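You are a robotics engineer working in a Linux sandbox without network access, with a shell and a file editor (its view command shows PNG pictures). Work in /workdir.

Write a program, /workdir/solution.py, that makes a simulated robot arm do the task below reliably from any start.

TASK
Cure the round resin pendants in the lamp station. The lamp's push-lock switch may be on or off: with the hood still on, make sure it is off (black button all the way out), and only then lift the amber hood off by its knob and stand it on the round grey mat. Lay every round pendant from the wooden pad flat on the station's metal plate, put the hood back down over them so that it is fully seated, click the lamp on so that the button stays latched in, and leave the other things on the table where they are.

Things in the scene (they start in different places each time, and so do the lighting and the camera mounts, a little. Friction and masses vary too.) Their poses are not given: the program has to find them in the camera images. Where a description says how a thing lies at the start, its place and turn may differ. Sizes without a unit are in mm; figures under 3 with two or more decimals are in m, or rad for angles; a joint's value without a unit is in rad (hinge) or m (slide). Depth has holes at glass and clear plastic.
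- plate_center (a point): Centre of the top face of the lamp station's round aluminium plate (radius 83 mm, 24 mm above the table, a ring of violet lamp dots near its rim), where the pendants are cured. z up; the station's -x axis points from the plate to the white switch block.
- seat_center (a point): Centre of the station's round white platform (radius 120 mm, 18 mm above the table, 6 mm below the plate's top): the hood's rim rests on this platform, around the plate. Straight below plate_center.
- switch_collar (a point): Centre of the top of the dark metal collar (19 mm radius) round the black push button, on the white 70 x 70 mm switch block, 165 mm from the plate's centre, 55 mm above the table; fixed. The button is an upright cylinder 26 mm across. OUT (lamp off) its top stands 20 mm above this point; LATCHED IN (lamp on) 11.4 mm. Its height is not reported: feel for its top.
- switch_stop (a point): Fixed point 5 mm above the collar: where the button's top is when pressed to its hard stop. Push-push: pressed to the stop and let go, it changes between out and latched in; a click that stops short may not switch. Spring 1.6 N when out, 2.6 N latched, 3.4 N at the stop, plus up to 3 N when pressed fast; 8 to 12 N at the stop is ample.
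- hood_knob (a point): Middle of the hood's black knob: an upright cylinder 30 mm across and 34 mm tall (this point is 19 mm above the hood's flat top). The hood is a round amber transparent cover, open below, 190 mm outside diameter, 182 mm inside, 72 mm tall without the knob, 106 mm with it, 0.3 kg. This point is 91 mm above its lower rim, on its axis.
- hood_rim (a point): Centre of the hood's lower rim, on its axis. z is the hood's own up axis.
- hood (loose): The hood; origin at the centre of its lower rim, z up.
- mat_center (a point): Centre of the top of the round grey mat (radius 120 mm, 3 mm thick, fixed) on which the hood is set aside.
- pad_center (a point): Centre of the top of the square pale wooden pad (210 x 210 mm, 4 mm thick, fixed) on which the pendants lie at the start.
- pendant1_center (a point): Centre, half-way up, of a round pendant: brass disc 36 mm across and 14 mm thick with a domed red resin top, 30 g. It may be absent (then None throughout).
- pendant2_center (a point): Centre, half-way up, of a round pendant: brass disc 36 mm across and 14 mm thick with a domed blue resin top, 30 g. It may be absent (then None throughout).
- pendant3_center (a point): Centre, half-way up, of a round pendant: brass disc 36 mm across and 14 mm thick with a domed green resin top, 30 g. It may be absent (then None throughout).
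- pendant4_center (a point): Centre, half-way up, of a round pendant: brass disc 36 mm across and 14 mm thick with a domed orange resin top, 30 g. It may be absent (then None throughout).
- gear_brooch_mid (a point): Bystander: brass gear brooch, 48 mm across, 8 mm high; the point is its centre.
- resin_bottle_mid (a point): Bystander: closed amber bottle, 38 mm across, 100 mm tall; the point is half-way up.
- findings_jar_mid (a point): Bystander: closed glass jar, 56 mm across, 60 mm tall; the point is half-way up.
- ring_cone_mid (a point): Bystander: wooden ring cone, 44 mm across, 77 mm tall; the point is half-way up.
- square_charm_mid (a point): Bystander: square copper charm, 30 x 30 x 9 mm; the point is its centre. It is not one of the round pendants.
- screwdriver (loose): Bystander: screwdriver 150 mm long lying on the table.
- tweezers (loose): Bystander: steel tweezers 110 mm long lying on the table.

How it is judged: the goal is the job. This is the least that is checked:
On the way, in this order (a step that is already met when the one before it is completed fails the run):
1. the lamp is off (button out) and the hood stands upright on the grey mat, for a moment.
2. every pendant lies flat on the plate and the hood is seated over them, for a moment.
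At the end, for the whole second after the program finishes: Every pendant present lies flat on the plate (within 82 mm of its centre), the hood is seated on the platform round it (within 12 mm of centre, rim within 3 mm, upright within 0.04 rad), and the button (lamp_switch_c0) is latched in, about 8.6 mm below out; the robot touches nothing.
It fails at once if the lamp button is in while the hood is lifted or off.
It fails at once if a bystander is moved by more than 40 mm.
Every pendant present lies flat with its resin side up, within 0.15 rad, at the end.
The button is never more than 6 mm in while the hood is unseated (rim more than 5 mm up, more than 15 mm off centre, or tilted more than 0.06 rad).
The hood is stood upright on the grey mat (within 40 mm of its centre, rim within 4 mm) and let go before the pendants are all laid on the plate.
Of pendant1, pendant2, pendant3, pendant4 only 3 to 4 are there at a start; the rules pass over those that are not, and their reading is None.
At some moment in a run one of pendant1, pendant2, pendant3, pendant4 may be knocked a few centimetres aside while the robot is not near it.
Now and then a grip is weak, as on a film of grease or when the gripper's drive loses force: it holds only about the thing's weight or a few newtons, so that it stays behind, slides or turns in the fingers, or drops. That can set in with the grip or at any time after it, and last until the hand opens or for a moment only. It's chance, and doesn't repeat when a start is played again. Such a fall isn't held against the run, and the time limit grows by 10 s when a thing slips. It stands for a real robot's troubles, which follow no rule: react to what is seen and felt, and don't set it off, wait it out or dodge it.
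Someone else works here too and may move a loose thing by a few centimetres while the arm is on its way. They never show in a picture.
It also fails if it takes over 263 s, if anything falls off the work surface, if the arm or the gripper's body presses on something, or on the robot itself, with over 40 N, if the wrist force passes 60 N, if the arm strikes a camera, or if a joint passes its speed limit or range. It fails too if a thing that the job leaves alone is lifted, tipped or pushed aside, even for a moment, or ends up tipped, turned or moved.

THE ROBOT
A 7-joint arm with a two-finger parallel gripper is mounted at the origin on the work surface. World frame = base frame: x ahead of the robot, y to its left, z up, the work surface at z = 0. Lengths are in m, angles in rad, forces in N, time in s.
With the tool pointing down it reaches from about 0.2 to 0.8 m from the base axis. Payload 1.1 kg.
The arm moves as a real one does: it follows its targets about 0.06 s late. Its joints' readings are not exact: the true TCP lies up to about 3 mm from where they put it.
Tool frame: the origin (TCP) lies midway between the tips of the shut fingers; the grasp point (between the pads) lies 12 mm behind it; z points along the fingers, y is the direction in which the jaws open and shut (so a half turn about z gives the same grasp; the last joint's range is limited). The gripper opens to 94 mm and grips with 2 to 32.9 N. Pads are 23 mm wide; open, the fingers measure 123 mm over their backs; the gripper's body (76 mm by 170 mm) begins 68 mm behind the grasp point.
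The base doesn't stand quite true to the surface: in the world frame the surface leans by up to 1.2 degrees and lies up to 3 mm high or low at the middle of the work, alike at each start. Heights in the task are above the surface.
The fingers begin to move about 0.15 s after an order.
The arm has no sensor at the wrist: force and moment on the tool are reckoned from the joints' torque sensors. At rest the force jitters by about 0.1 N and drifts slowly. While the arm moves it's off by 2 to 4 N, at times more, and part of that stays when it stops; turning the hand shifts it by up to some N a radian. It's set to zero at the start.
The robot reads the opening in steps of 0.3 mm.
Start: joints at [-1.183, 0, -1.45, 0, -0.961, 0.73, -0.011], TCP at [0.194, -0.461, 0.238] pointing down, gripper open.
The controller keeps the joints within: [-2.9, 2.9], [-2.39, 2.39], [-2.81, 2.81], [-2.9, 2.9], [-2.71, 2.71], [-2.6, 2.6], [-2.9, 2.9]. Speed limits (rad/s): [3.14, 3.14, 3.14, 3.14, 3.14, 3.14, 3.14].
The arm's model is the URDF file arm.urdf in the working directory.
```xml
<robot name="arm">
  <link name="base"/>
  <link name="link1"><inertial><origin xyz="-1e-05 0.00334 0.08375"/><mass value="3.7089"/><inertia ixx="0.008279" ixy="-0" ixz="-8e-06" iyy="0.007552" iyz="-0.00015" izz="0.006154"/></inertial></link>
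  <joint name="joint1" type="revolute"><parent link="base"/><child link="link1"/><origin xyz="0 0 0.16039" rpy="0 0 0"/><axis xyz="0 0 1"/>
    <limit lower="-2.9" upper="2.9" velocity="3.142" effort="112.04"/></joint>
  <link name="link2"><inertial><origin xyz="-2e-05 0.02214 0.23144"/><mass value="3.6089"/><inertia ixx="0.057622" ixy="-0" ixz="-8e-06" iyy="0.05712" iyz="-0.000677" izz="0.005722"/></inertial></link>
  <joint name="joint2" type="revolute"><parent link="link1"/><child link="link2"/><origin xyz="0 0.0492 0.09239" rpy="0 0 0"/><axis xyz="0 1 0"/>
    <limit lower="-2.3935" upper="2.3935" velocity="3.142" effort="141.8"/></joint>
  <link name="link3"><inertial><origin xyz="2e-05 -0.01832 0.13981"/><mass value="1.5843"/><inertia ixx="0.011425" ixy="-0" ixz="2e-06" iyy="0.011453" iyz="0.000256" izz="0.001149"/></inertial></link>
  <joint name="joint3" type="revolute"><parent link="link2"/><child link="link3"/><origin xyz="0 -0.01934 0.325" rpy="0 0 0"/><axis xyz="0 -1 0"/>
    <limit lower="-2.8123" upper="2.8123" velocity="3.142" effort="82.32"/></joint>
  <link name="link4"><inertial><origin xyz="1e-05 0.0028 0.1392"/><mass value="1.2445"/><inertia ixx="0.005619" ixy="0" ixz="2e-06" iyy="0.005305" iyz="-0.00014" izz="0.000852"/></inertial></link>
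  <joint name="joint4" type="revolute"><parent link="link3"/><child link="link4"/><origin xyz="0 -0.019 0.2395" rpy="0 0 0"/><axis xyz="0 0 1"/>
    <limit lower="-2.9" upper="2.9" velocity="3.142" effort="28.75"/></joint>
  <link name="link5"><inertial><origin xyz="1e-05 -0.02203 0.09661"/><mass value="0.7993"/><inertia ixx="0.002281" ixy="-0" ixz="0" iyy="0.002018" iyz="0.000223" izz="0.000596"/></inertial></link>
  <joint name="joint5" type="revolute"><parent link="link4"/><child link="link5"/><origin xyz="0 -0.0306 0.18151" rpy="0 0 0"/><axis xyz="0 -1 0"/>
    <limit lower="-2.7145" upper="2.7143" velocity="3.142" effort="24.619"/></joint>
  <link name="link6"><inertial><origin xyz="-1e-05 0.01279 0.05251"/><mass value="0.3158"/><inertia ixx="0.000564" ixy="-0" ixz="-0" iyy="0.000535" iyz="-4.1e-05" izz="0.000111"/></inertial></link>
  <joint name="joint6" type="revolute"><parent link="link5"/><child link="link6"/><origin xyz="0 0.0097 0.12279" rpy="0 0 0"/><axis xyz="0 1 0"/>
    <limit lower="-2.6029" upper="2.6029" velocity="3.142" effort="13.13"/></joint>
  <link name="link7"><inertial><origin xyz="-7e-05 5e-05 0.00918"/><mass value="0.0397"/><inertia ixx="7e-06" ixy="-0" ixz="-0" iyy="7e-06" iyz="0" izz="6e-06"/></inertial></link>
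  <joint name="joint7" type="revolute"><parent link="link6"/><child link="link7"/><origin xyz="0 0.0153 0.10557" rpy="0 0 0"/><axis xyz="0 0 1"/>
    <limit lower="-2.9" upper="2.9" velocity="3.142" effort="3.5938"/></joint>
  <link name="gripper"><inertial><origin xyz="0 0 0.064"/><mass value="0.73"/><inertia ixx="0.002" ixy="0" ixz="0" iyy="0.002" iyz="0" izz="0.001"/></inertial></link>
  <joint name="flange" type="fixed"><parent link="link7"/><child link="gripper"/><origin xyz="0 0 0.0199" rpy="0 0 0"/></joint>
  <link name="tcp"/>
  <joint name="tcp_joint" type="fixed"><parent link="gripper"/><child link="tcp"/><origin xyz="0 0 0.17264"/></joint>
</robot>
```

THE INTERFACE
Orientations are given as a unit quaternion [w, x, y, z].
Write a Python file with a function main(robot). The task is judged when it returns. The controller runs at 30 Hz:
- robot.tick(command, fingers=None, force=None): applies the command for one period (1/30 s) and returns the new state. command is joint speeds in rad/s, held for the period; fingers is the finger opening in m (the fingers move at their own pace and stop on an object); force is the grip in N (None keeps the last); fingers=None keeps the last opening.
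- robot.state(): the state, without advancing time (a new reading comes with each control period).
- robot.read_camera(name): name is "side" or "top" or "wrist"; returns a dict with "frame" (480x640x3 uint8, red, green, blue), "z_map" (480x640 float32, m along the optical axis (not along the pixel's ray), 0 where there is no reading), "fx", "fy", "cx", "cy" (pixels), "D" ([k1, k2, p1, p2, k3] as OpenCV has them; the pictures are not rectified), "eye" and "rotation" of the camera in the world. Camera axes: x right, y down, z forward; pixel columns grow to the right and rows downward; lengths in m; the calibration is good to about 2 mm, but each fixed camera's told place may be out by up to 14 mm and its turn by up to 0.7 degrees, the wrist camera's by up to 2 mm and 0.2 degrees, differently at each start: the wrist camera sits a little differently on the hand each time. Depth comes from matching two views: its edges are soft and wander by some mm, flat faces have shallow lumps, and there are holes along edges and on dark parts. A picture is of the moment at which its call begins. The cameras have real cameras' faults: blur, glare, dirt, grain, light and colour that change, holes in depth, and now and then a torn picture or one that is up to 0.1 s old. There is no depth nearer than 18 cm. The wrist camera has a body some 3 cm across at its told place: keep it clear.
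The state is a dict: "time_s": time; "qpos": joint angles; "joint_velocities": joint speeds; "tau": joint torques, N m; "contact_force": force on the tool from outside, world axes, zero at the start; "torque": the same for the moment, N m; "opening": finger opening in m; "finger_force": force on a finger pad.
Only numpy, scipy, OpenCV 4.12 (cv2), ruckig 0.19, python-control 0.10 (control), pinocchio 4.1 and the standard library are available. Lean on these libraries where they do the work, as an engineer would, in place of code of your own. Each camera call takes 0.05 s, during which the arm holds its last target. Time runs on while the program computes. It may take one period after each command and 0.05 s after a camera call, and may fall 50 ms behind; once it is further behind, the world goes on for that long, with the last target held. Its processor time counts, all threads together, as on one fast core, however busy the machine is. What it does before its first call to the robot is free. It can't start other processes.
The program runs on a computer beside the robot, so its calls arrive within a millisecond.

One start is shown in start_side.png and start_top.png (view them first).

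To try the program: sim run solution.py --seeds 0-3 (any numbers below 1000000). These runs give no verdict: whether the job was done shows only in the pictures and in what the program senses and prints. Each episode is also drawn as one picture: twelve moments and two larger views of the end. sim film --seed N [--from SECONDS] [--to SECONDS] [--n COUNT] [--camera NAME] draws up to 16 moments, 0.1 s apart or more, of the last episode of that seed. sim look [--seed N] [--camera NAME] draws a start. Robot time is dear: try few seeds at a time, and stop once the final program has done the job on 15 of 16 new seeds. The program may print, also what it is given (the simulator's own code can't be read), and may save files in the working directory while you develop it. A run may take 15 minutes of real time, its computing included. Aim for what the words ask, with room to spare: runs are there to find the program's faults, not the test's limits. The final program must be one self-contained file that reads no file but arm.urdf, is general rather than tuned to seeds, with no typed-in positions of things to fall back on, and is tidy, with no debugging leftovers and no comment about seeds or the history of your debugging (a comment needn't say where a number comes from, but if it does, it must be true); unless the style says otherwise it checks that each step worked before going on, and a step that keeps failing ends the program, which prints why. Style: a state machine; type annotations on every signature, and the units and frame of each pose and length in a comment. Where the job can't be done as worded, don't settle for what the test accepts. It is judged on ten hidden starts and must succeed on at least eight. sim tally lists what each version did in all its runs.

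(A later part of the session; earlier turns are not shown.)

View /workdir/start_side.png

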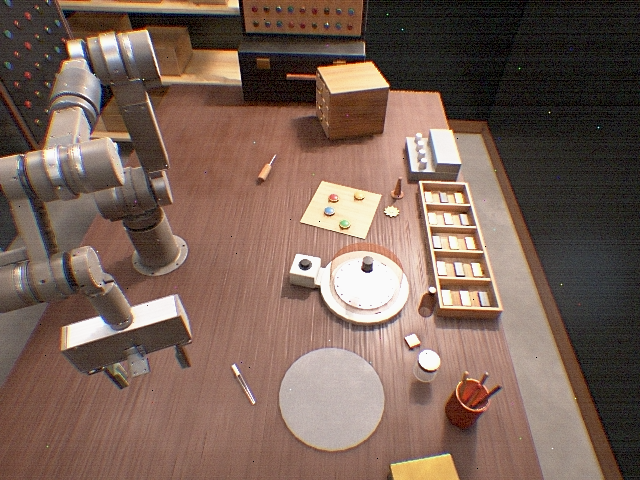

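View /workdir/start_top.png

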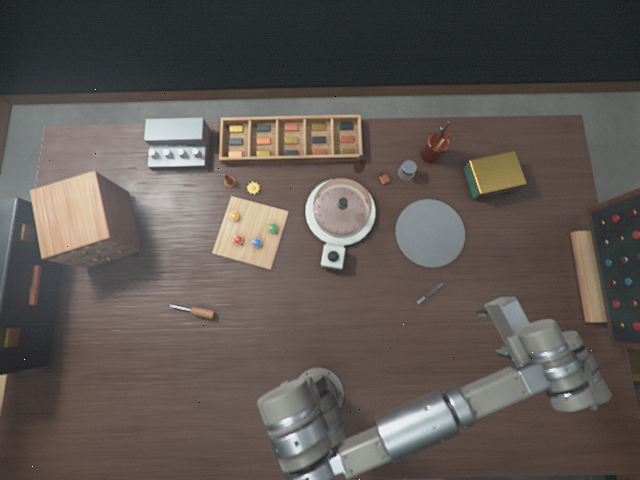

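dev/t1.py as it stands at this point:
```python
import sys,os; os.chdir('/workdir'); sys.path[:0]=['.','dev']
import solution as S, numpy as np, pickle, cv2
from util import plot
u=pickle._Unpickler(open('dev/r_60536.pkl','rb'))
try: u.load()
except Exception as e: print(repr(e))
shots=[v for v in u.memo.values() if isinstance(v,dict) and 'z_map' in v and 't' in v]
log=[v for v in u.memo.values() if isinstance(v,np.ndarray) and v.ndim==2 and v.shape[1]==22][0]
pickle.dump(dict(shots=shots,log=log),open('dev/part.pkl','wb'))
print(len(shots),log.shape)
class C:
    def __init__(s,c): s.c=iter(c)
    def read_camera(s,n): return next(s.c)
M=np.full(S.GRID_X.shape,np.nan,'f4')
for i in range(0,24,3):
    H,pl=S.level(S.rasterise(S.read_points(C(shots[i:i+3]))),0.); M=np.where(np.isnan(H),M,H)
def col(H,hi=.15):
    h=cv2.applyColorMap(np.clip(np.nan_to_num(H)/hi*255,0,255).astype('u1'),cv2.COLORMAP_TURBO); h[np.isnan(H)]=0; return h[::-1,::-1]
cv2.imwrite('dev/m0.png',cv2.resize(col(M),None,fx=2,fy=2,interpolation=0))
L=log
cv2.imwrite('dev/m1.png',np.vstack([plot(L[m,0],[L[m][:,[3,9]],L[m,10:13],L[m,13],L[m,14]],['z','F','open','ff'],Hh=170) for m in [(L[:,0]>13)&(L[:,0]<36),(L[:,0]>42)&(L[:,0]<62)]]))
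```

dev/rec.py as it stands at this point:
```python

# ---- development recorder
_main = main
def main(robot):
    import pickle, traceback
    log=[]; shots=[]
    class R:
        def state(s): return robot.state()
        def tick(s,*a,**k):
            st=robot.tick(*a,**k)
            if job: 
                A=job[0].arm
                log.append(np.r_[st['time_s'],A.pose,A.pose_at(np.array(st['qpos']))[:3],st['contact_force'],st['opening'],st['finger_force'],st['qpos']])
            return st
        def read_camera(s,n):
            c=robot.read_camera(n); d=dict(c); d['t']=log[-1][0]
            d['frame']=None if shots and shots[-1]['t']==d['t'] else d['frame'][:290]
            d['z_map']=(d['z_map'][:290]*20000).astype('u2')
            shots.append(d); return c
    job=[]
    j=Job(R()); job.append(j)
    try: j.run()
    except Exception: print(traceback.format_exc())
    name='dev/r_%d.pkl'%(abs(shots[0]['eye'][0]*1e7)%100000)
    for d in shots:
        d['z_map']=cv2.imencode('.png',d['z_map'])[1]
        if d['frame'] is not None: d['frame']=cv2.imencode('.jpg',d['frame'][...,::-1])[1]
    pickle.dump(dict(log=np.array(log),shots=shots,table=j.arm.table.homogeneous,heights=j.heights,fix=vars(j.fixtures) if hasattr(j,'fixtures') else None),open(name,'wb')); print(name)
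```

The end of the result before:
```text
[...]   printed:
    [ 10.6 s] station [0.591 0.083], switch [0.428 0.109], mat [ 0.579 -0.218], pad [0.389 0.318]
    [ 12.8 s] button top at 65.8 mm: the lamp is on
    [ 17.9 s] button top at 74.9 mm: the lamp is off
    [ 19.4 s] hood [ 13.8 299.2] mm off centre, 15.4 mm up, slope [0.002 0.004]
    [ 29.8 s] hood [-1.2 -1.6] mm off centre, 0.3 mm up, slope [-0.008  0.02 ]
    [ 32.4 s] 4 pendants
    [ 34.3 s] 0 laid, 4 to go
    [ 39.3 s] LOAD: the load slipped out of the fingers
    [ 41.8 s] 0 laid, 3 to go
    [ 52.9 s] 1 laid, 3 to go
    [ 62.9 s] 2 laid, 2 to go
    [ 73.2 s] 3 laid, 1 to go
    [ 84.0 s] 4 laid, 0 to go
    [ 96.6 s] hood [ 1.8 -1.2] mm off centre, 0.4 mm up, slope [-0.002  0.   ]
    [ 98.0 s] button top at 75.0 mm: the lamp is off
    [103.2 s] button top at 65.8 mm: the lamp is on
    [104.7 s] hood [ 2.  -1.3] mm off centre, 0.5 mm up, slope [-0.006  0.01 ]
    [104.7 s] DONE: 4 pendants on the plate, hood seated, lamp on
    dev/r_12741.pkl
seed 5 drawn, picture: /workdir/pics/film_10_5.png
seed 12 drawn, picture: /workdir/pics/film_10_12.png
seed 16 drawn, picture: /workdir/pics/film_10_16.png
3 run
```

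```bash
cd /workdir; python3 - <<'E'
exec(open('dev/rp.py').read())
rows=[]
for n in (12732,12755,12741):
    o=load(n); ts=[s['t'] for s in o['shots'][::3]]
    M=np.full(S.GRID_X.shape,np.nan,'f4')
    for i in range(7):
        H=view(o,i,0.)[0]; M=np.where(np.isnan(H),M,H)
    def sh(i):
        d=o['shots'][3*i]; f=d['frame'].copy(); f2=cv2.convertScaleAbs(f,alpha=2); f2[d['z_map'][:290]==0]=(255,0,255); return cv2.resize(f2,(496,225))
    rows.append(np.hstack([col(M),np.vstack([np.hstack([sh(7),sh(len(ts)-1)]),np.hstack([sh(len(ts)-2),sh(len(ts)-5)])])]))
    for i in range(7,len(ts)):
        H,pl=view(o,i); P=S.find_pendants(H,o['floor'],np.ones(H.shape,bool))
        print(n,round(ts[i],1),'surf',[round(1e3*(pl@[*p.xy,1]),1) for p in P[:1]],[(round((p.top-o['floor'][S.cells_of(p.xy)])*1e3,1),round(p.tilt,2),p.domed) for p in P])
cv2.imwrite('dev/m0.png',np.vstack(rows))
cv2.imwrite('dev/m1.png',np.vstack([trace(o,36,41),trace(o,86,96)]))
E
```

View /workdir/dev/m0.png

View /workdir/dev/m1.png

View /workdir/pics/film_10_5.png

```text
12732 13.3 surf [] []
12732 14.8 surf [] []
12732 26.1 surf [] []
12732 29.3 surf [np.float64(0.2)] [(np.float32(14.2), 0.04, True), (np.float32(14.1), 0.01, True), (np.float32(14.1), 0.01, True), (np.float32(14.5), 0.02, True)]
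12732 31.4 surf [] []
12732 33.3 surf [np.float64(-0.4)] [(np.float32(14.2), 0.04, True), (np.float32(14.1), 0.02, True), (np.float32(14.2), 0.0, True)]
12732 41.9 surf [np.float64(0.6)] [(np.float32(14.2), 0.0, True)]
12732 44.0 surf [np.float64(-0.3)] [(np.float32(14.3), 0.03, True), (np.float32(14.2), 0.01, True)]
12732 52.6 surf [np.float64(0.6)] [(np.float32(14.3), 0.01, True), (np.float32(14.4), 0.02, True)]
12732 54.8 surf [np.float64(-0.2)] [(np.float32(14.2), 0.02, True)]
12732 63.7 surf [np.float64(0.6)] [(np.float32(14.1), 0.01, True), (np.float32(14.1), 0.02, True), (np.float32(14.3), 0.01, True)]
12732 66.0 surf [np.float64(0.3)] [(np.float32(14.3), 0.02, True)]
12732 74.9 surf [np.float64(0.5)] [(np.float32(14.2), 0.03, True), (np.float32(14.3), 0.02, True), (np.float32(14.1), 0.01, True), (np.float32(14.3), 0.02, True)]
12732 77.0 surf [] []
12732 88.6 surf [] []
12732 90.0 surf [] []
12732 95.8 surf [] []
12732 97.2 surf [] []
12755 13.2 surf [] []
12755 18.8 surf [] []
12755 20.3 surf [] []
12755 31.6 surf [] []
12755 34.5 surf [np.float64(0.1)] [(np.float32(14.2), 0.01, True), (np.float32(14.3), 0.01, True), (np.float32(14.1), 0.04, True)]
12755 36.4 surf [] []
12755 38.2 surf [np.float64(0.6)] [(np.float32(14.1), 0.02, True)]
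12755 46.8 surf [np.float64(1.0)] [(np.float32(14.2), 0.01, True)]
12755 48.7 surf [np.float64(-0.3)] [(np.float32(14.2), 0.01, True), (np.float32(14.2), 0.02, True)]
12755 57.0 surf [np.float64(0.5)] [(np.float32(14.2), 0.01, True), (np.float32(14.2), 0.01, True)]
12755 59.1 surf [np.float64(-0.4)] [(np.float32(14.1), 0.03, True)]
12755 68.0 surf [np.float64(1.0)] [(np.float32(14.3), 0.01, True), (np.float32(14.2), 0.02, True), (np.float32(14.1), 0.01, True)]
12755 70.0 surf [] []
12755 81.6 surf [] []
12755 83.1 surf [] []
12755 88.7 surf [] []
12755 90.2 surf [] []
12741 12.8 surf [np.float64(0.7)] [(np.float32(14.2), 0.04, True), (np.float32(14.1), 0.06, True)]
12741 17.9 surf [np.float64(0.5)] [(np.float32(14.1), 0.03, True), (np.float32(14.1), 0.05, True)]
12741 19.4 surf [] []
12741 29.8 surf [] []
12741 32.4 surf [np.float64(0.1)] [(np.float32(14.1), 0.02, True), (np.float32(14.3), 0.02, True), (np.float32(14.3), 0.02, True), (np.float32(14.5), 0.02, True)]
12741 34.3 surf [] []
12741 36.0 surf [np.float64(0.4)] [(np.float32(14.3), 0.03, True), (np.float32(14.2), 0.02, True)]
12741 41.8 surf [] []
12741 43.8 surf [np.float64(0.5)] [(np.float32(14.2), 0.02, True), (np.float32(14.3), 0.02, True), (np.float32(14.2), 0.03, True)]
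12741 52.9 surf [np.float64(1.5)] [(np.float32(14.3), 0.01, True)]
12741 54.7 surf [np.float64(0.8)] [(np.float32(14.2), 0.01, True), (np.float32(14.3), 0.02, True), (np.float32(14.2), 0.07, True)]
12741 62.9 surf [np.float64(1.5)] [(np.float32(14.4), 0.01, True), (np.float32(14.3), 0.01, True)]
12741 64.8 surf [np.float64(1.0)] [(np.float32(14.3), 0.02, True)]
12741 73.2 surf [np.float64(1.4)] [(np.float32(14.4), 0.02, True), (np.float32(14.2), 0.01, True), (np.float32(14.4), 0.02, True)]
12741 75.4 surf [np.float64(0.3)] [(np.float32(14.2), 0.01, True)]
12741 84.0 surf [np.float64(1.4)] [(np.float32(14.1), 0.0, True), (np.float32(14.5), 0.01, True), (np.float32(14.2), 0.01, True), (np.float32(14.4), 0.02, True)]
12741 85.8 surf [] []
12741 96.6 surf [] []
12741 98.0 surf [] []
12741 103.2 surf [] []
12741 104.7 surf [] []
```

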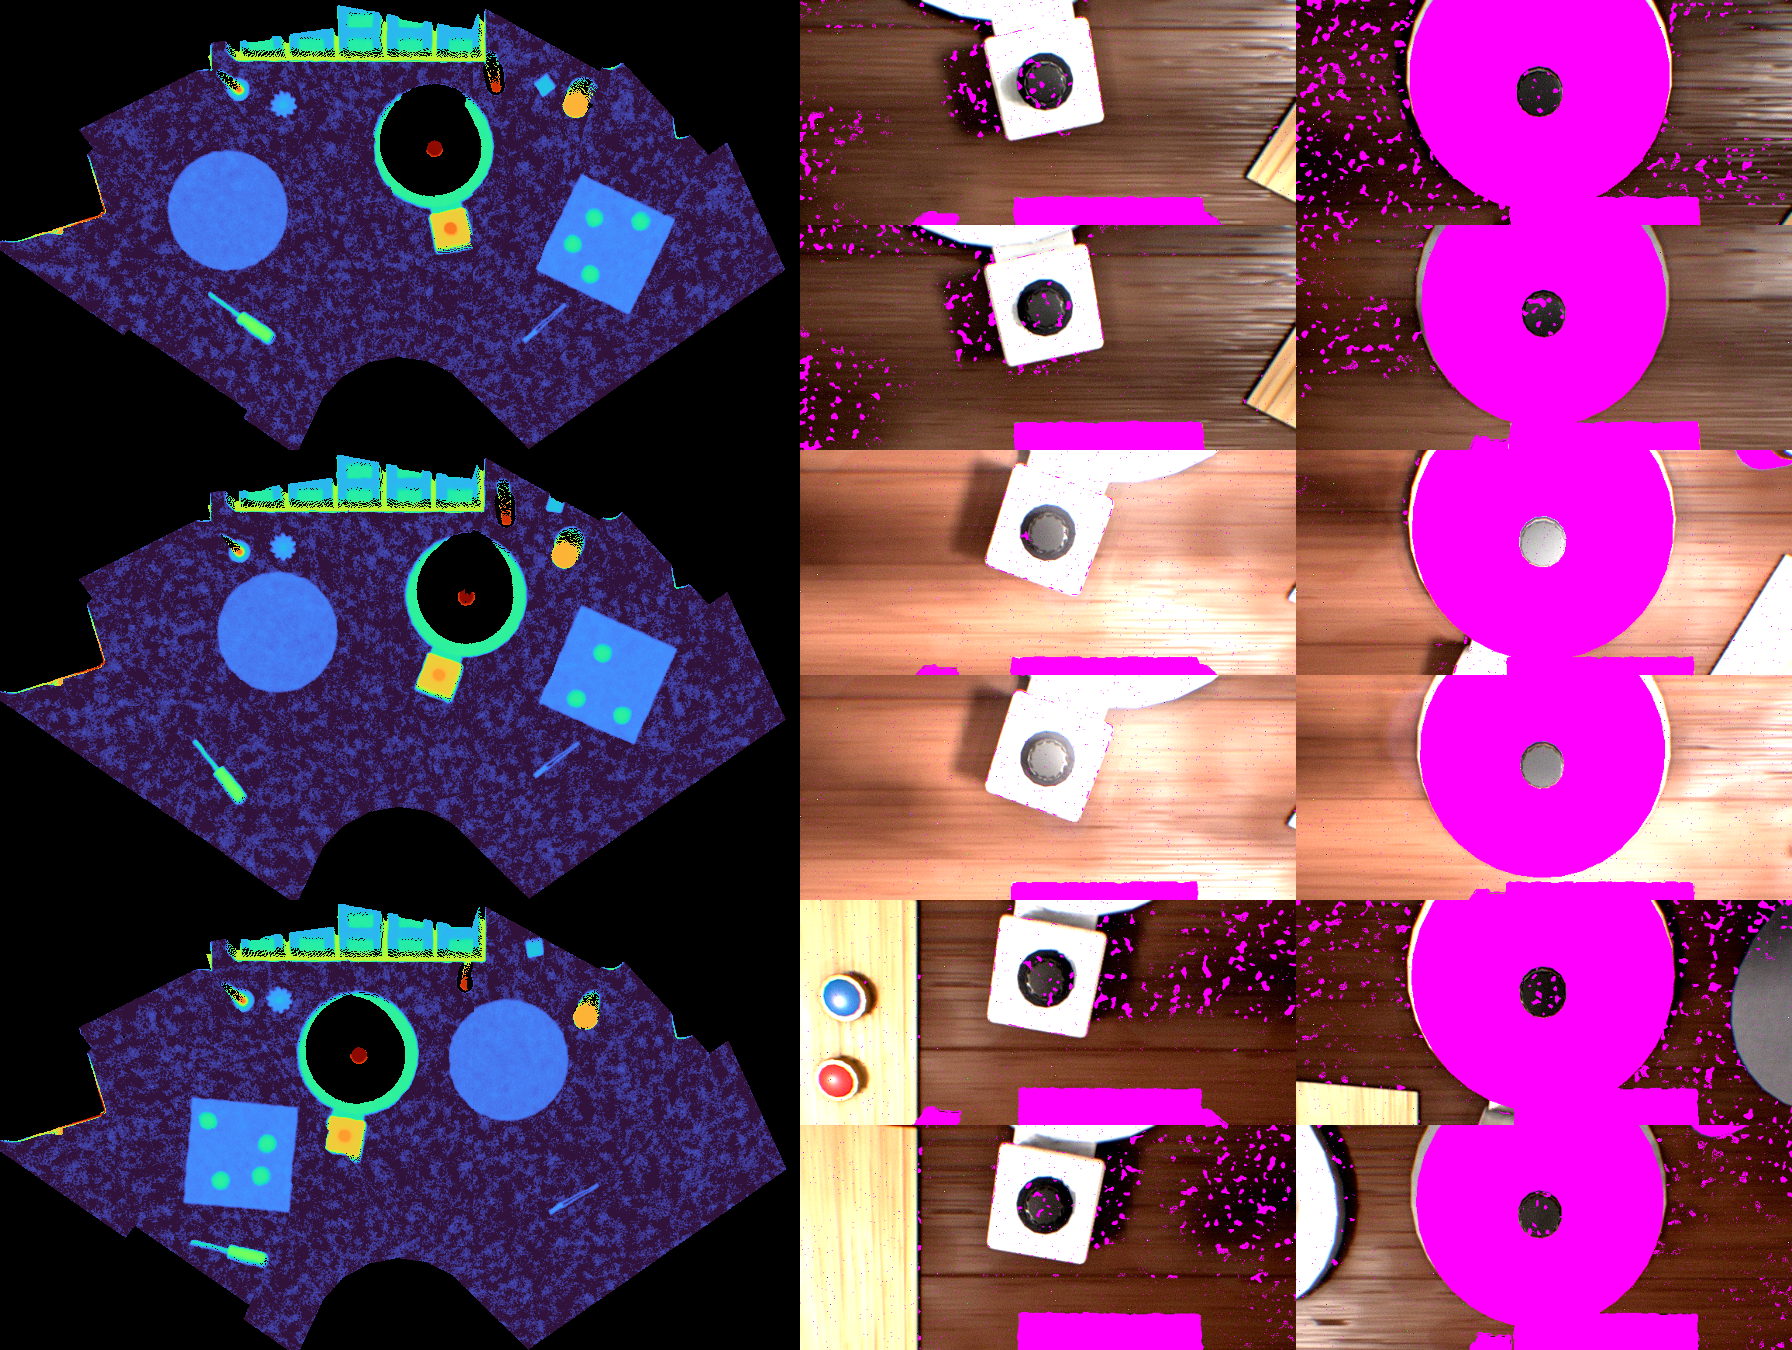

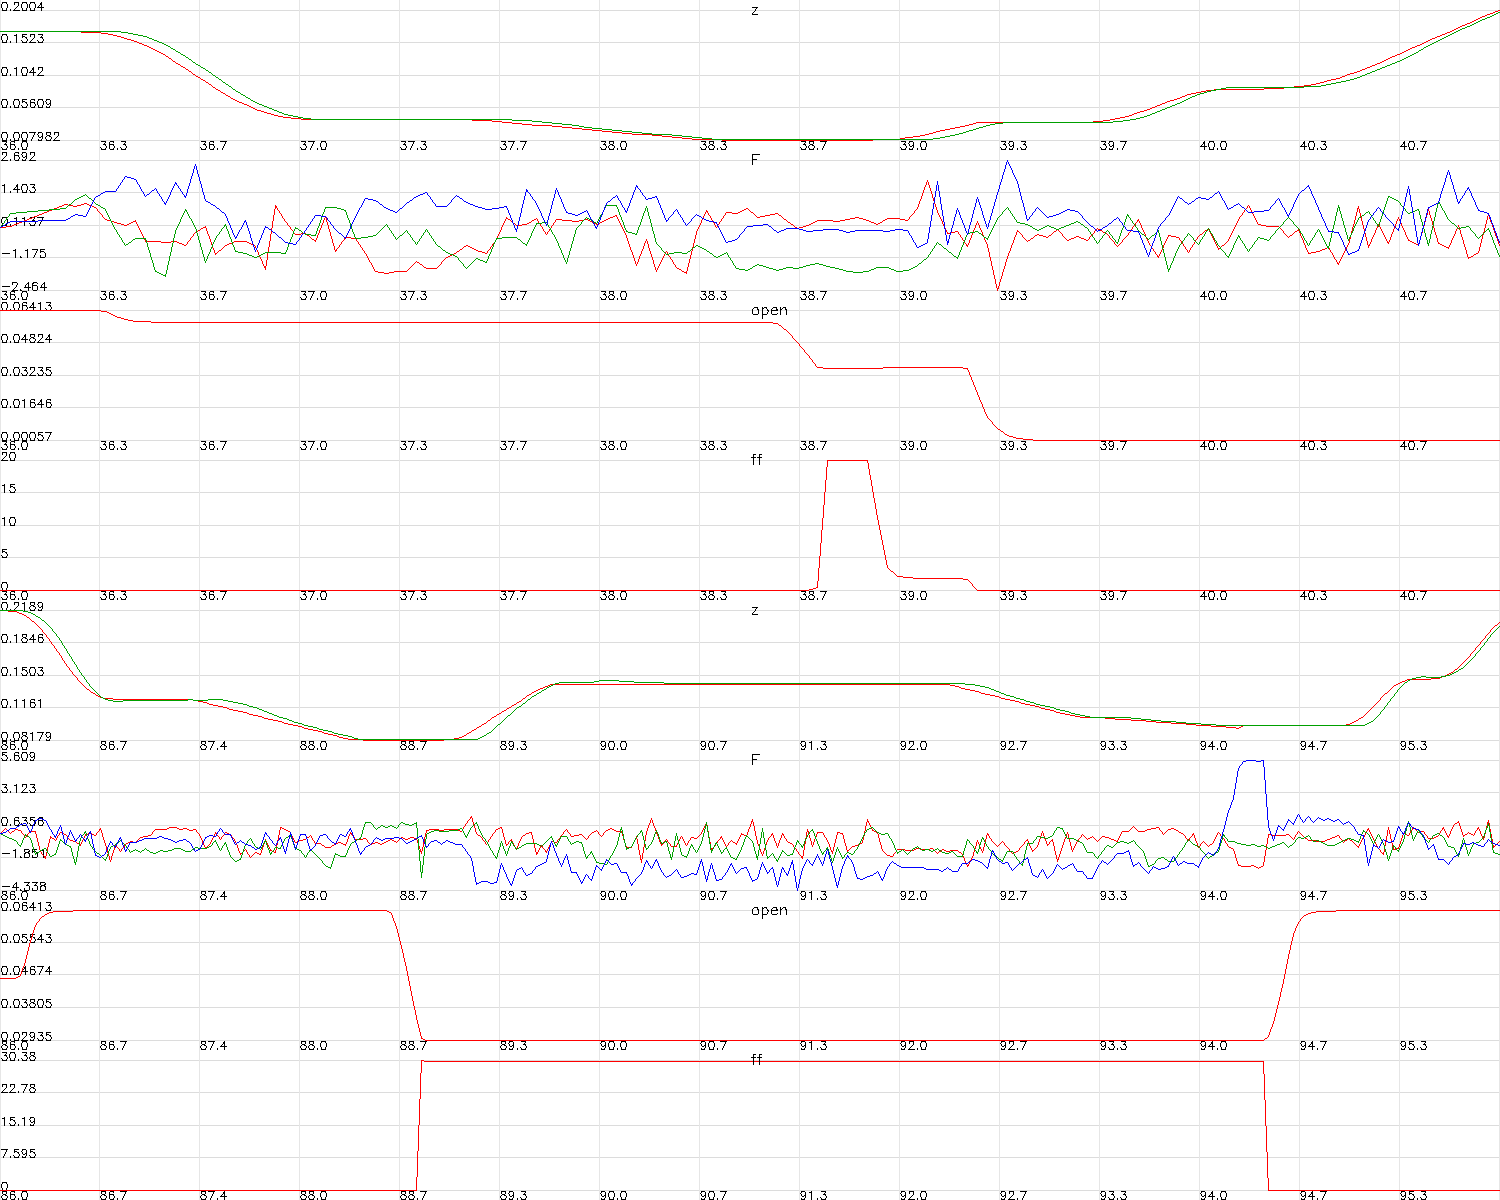

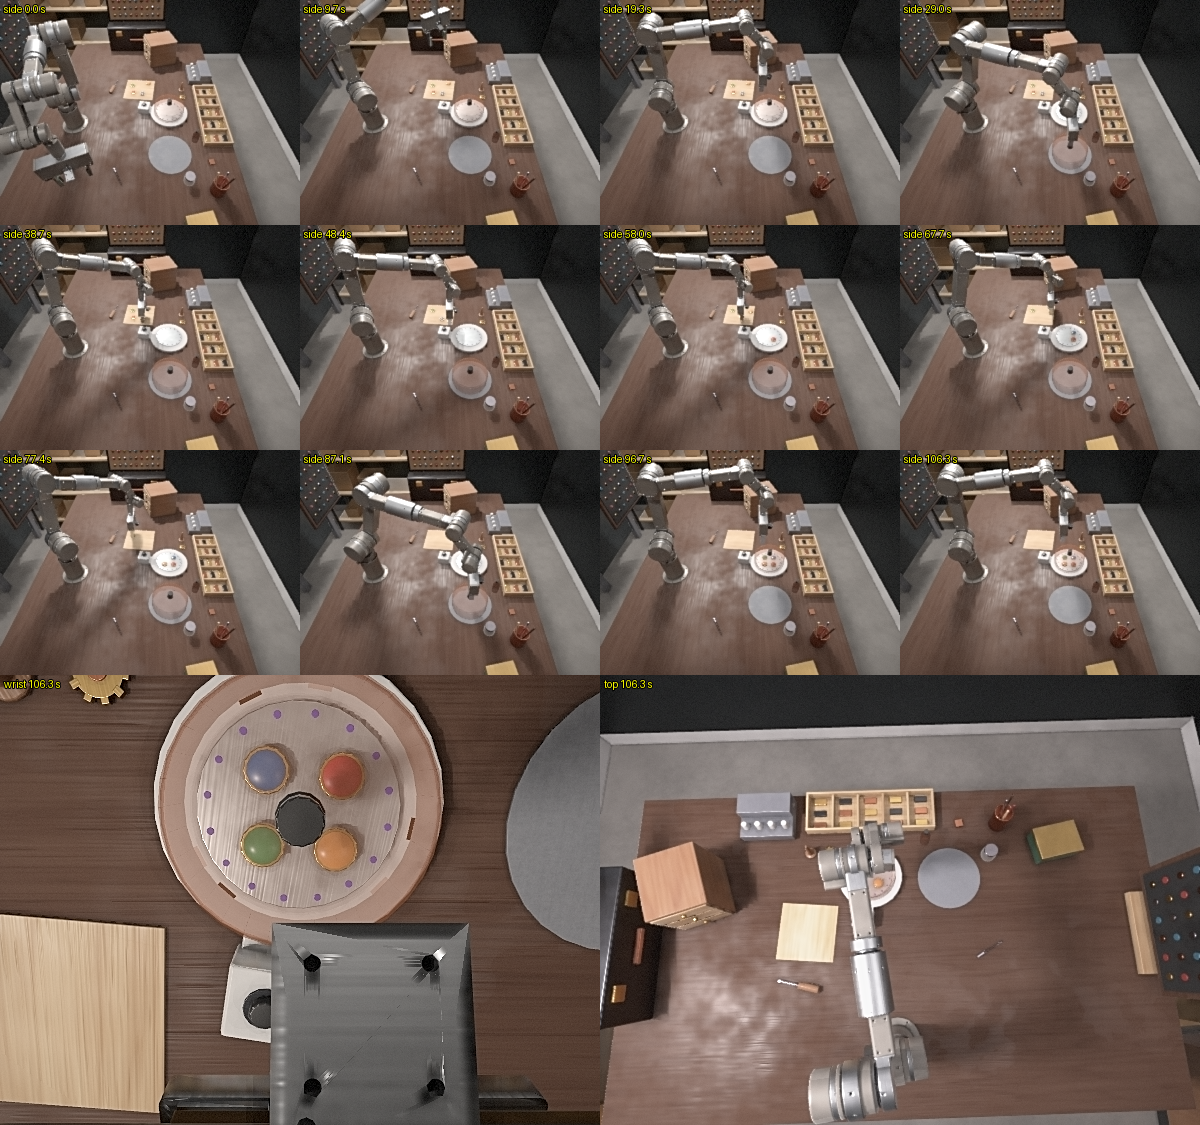

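```bash
cd /workdir; python3 - <<'E'
exec(open('dev/rp.py').read())
for n in (12732,12741):
    o=load(n); L=o['log']; g=L[:,14]>10; e=np.flatnonzero(np.diff(g.astype(int)))
    print([ (round(L[i,0]),((L[i,7:10]-L[i,1:4])*1e3).round(1).tolist()) for i in e])
r=open('dev/rec.py').read()
inj='''
    drops=list(DROPS); timer=[0]
    global find_button
    fb=find_button
    if FEEL: find_button=lambda h,n:(fb(h,n)[0],None)
    def inject(k):
        if not job or not hasattr(job[0],'fixtures'): return
        J=job[0]; A=J.arm
        if timer[0]:
            timer[0]-=1
            if timer[0]==0: k['fingers']=0.0
            return
        if not drops or A.state['finger_force']<15: return
        kind,r=drops[0]; d=np.linalg.norm(A.pose[:2]-J.fixtures.station); hood=A.opening<.032
        if (kind=='off' and hood and d>r) or (kind=='on' and hood and J.pendant_count and d<r and np.linalg.norm(A.pose[:2]-log[-1][1:3])>1e-4) or (kind=='p' and not hood and d<r and np.linalg.norm(A.pose[:2]-log[-1][1:3])>1e-4):
            drops.pop(0); k['fingers']=A.opening+.004; timer[0]=4; J.say('INJECT %s %s'%(kind,r))
'''
r=r.replace("    class R:\n",inj+"    class R:\n").replace("            st=robot.tick","            inject(k)\n            st=robot.tick")
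open('dev/inj.py','w').write(r)
E
cat > dev/goi.sh <<'E'
#!/bin/bash
cd /workdir; (cat solution.py; echo "DROPS=$2; FEEL=$3"; cat dev/inj.py) > dev/injected.py; sim run dev/injected.py --seeds $1
E
chmod +x dev/goi.sh; dev/goi.sh 4 "[('off',.09),('p',.175),('p',.135),('on',.11)]" True
```

```text
[(18, [0.4, 0.5, 0.3]), (24, [0.0, 0.0, 0.0]), (36, [0.5, -0.0, 0.3]), (40, [1.0, 1.3, 1.0]), (47, [0.3, -0.2, 0.2]), (50, [1.4, 1.6, 1.2]), (57, [0.4, -0.2, 0.2]), (61, [0.8, -0.3, 0.9]), (69, [0.4, -0.1, 0.2]), (73, [1.2, -0.1, 1.2]), (80, [0.4, 0.0, 0.2]), (86, [0.0, 0.0, 0.0])]
[(22, [0.3, 0.1, 0.2]), (28, [0.1, -0.0, -0.0]), (39, [0.4, 0.1, 0.1]), (39, [0.4, 0.1, 0.1]), (46, [0.4, 0.1, 0.1]), (51, [0.8, -0.8, 1.0]), (57, [0.3, 0.2, 0.2]), (61, [0.8, -0.3, 0.8]), (68, [0.3, 0.5, 0.3]), (71, [1.3, -1.3, 1.1]), (78, [0.5, 0.1, 0.2]), (78, [0.5, 0.1, 0.1]), (89, [0.4, 0.2, 0.2]), (94, [0.0, 0.0, 0.0])]
seed 4: ran (144.62 s, 0.82 s of it while the program computed)
  peaks (forces smoothed over 0.04 s; joint_speed as a share of its limit): {'wrist_N': 10.37, 'joint_speed': 0.52}
  printed:
    [ 10.6 s] station [ 0.575 -0.021], switch [0.418 0.032], mat [0.578 0.306], pad [ 0.387 -0.384]
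    [ 15.8 s] button top at 78.1 mm: the lamp is off
    [ 17.1 s] hood [  -1.5 -328. ] mm off centre, 15.3 mm up, slope [-0.006 -0.009]
    [ 21.4 s] INJECT off 0.09
    [ 21.8 s] HOOD_OFF: the load slipped out of the fingers
    [ 26.3 s] hood [  -1.3 -208.4] mm off centre, 11.0 mm up, slope [-0.005 -0.157]
    [ 36.0 s] hood [ 0.3 -0.6] mm off centre, 0.2 mm up, slope [-0.014 -0.011]
    [ 39.1 s] 3 pendants
    [ 41.2 s] 0 laid, 3 to go
    [ 48.1 s] INJECT p 0.175
    [ 48.4 s] LOAD: the load slipped out of the fingers
    [ 50.7 s] 0 laid, 3 to go
    [ 56.3 s] INJECT p 0.135
    [ 56.6 s] LOAD: the load slipped out of the fingers
    [ 59.2 s] 0 laid, 3 to go
    [ 69.0 s] 1 laid, 2 to go
    [ 80.2 s] 2 laid, 1 to go
    [ 91.8 s] 3 laid, 0 to go
    [ 99.1 s] INJECT on 0.11
    [ 99.4 s] HOOD_ON: the load slipped out of the fingers
    [103.9 s] hood [   1.6 -244.5] mm off centre, 16.6 mm up, slope [-0.016 -0.216]
    [114.7 s] hood [ 0.4 -0.8] mm off centre, 0.2 mm up, slope [-0.005 -0.005]
    [116.6 s] 3 laid, 0 to go
    [129.4 s] hood [ 2.7 -0.6] mm off centre, 0.3 mm up, slope [-0.01  -0.005]
    [133.7 s] button top at 77.9 mm: the lamp is off
    [141.6 s] button top at 69.0 mm: the lamp is on
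    [142.9 s] hood [ 3.  -0.7] mm off centre, 0.3 mm up, slope [-0.003 -0.007]
    [142.9 s] DONE: 3 pendants on the plate, hood seated, lamp on
    dev/r_12790.pkl
seed 4 drawn, picture: /workdir/pics/film_11_4.png
1 run
```

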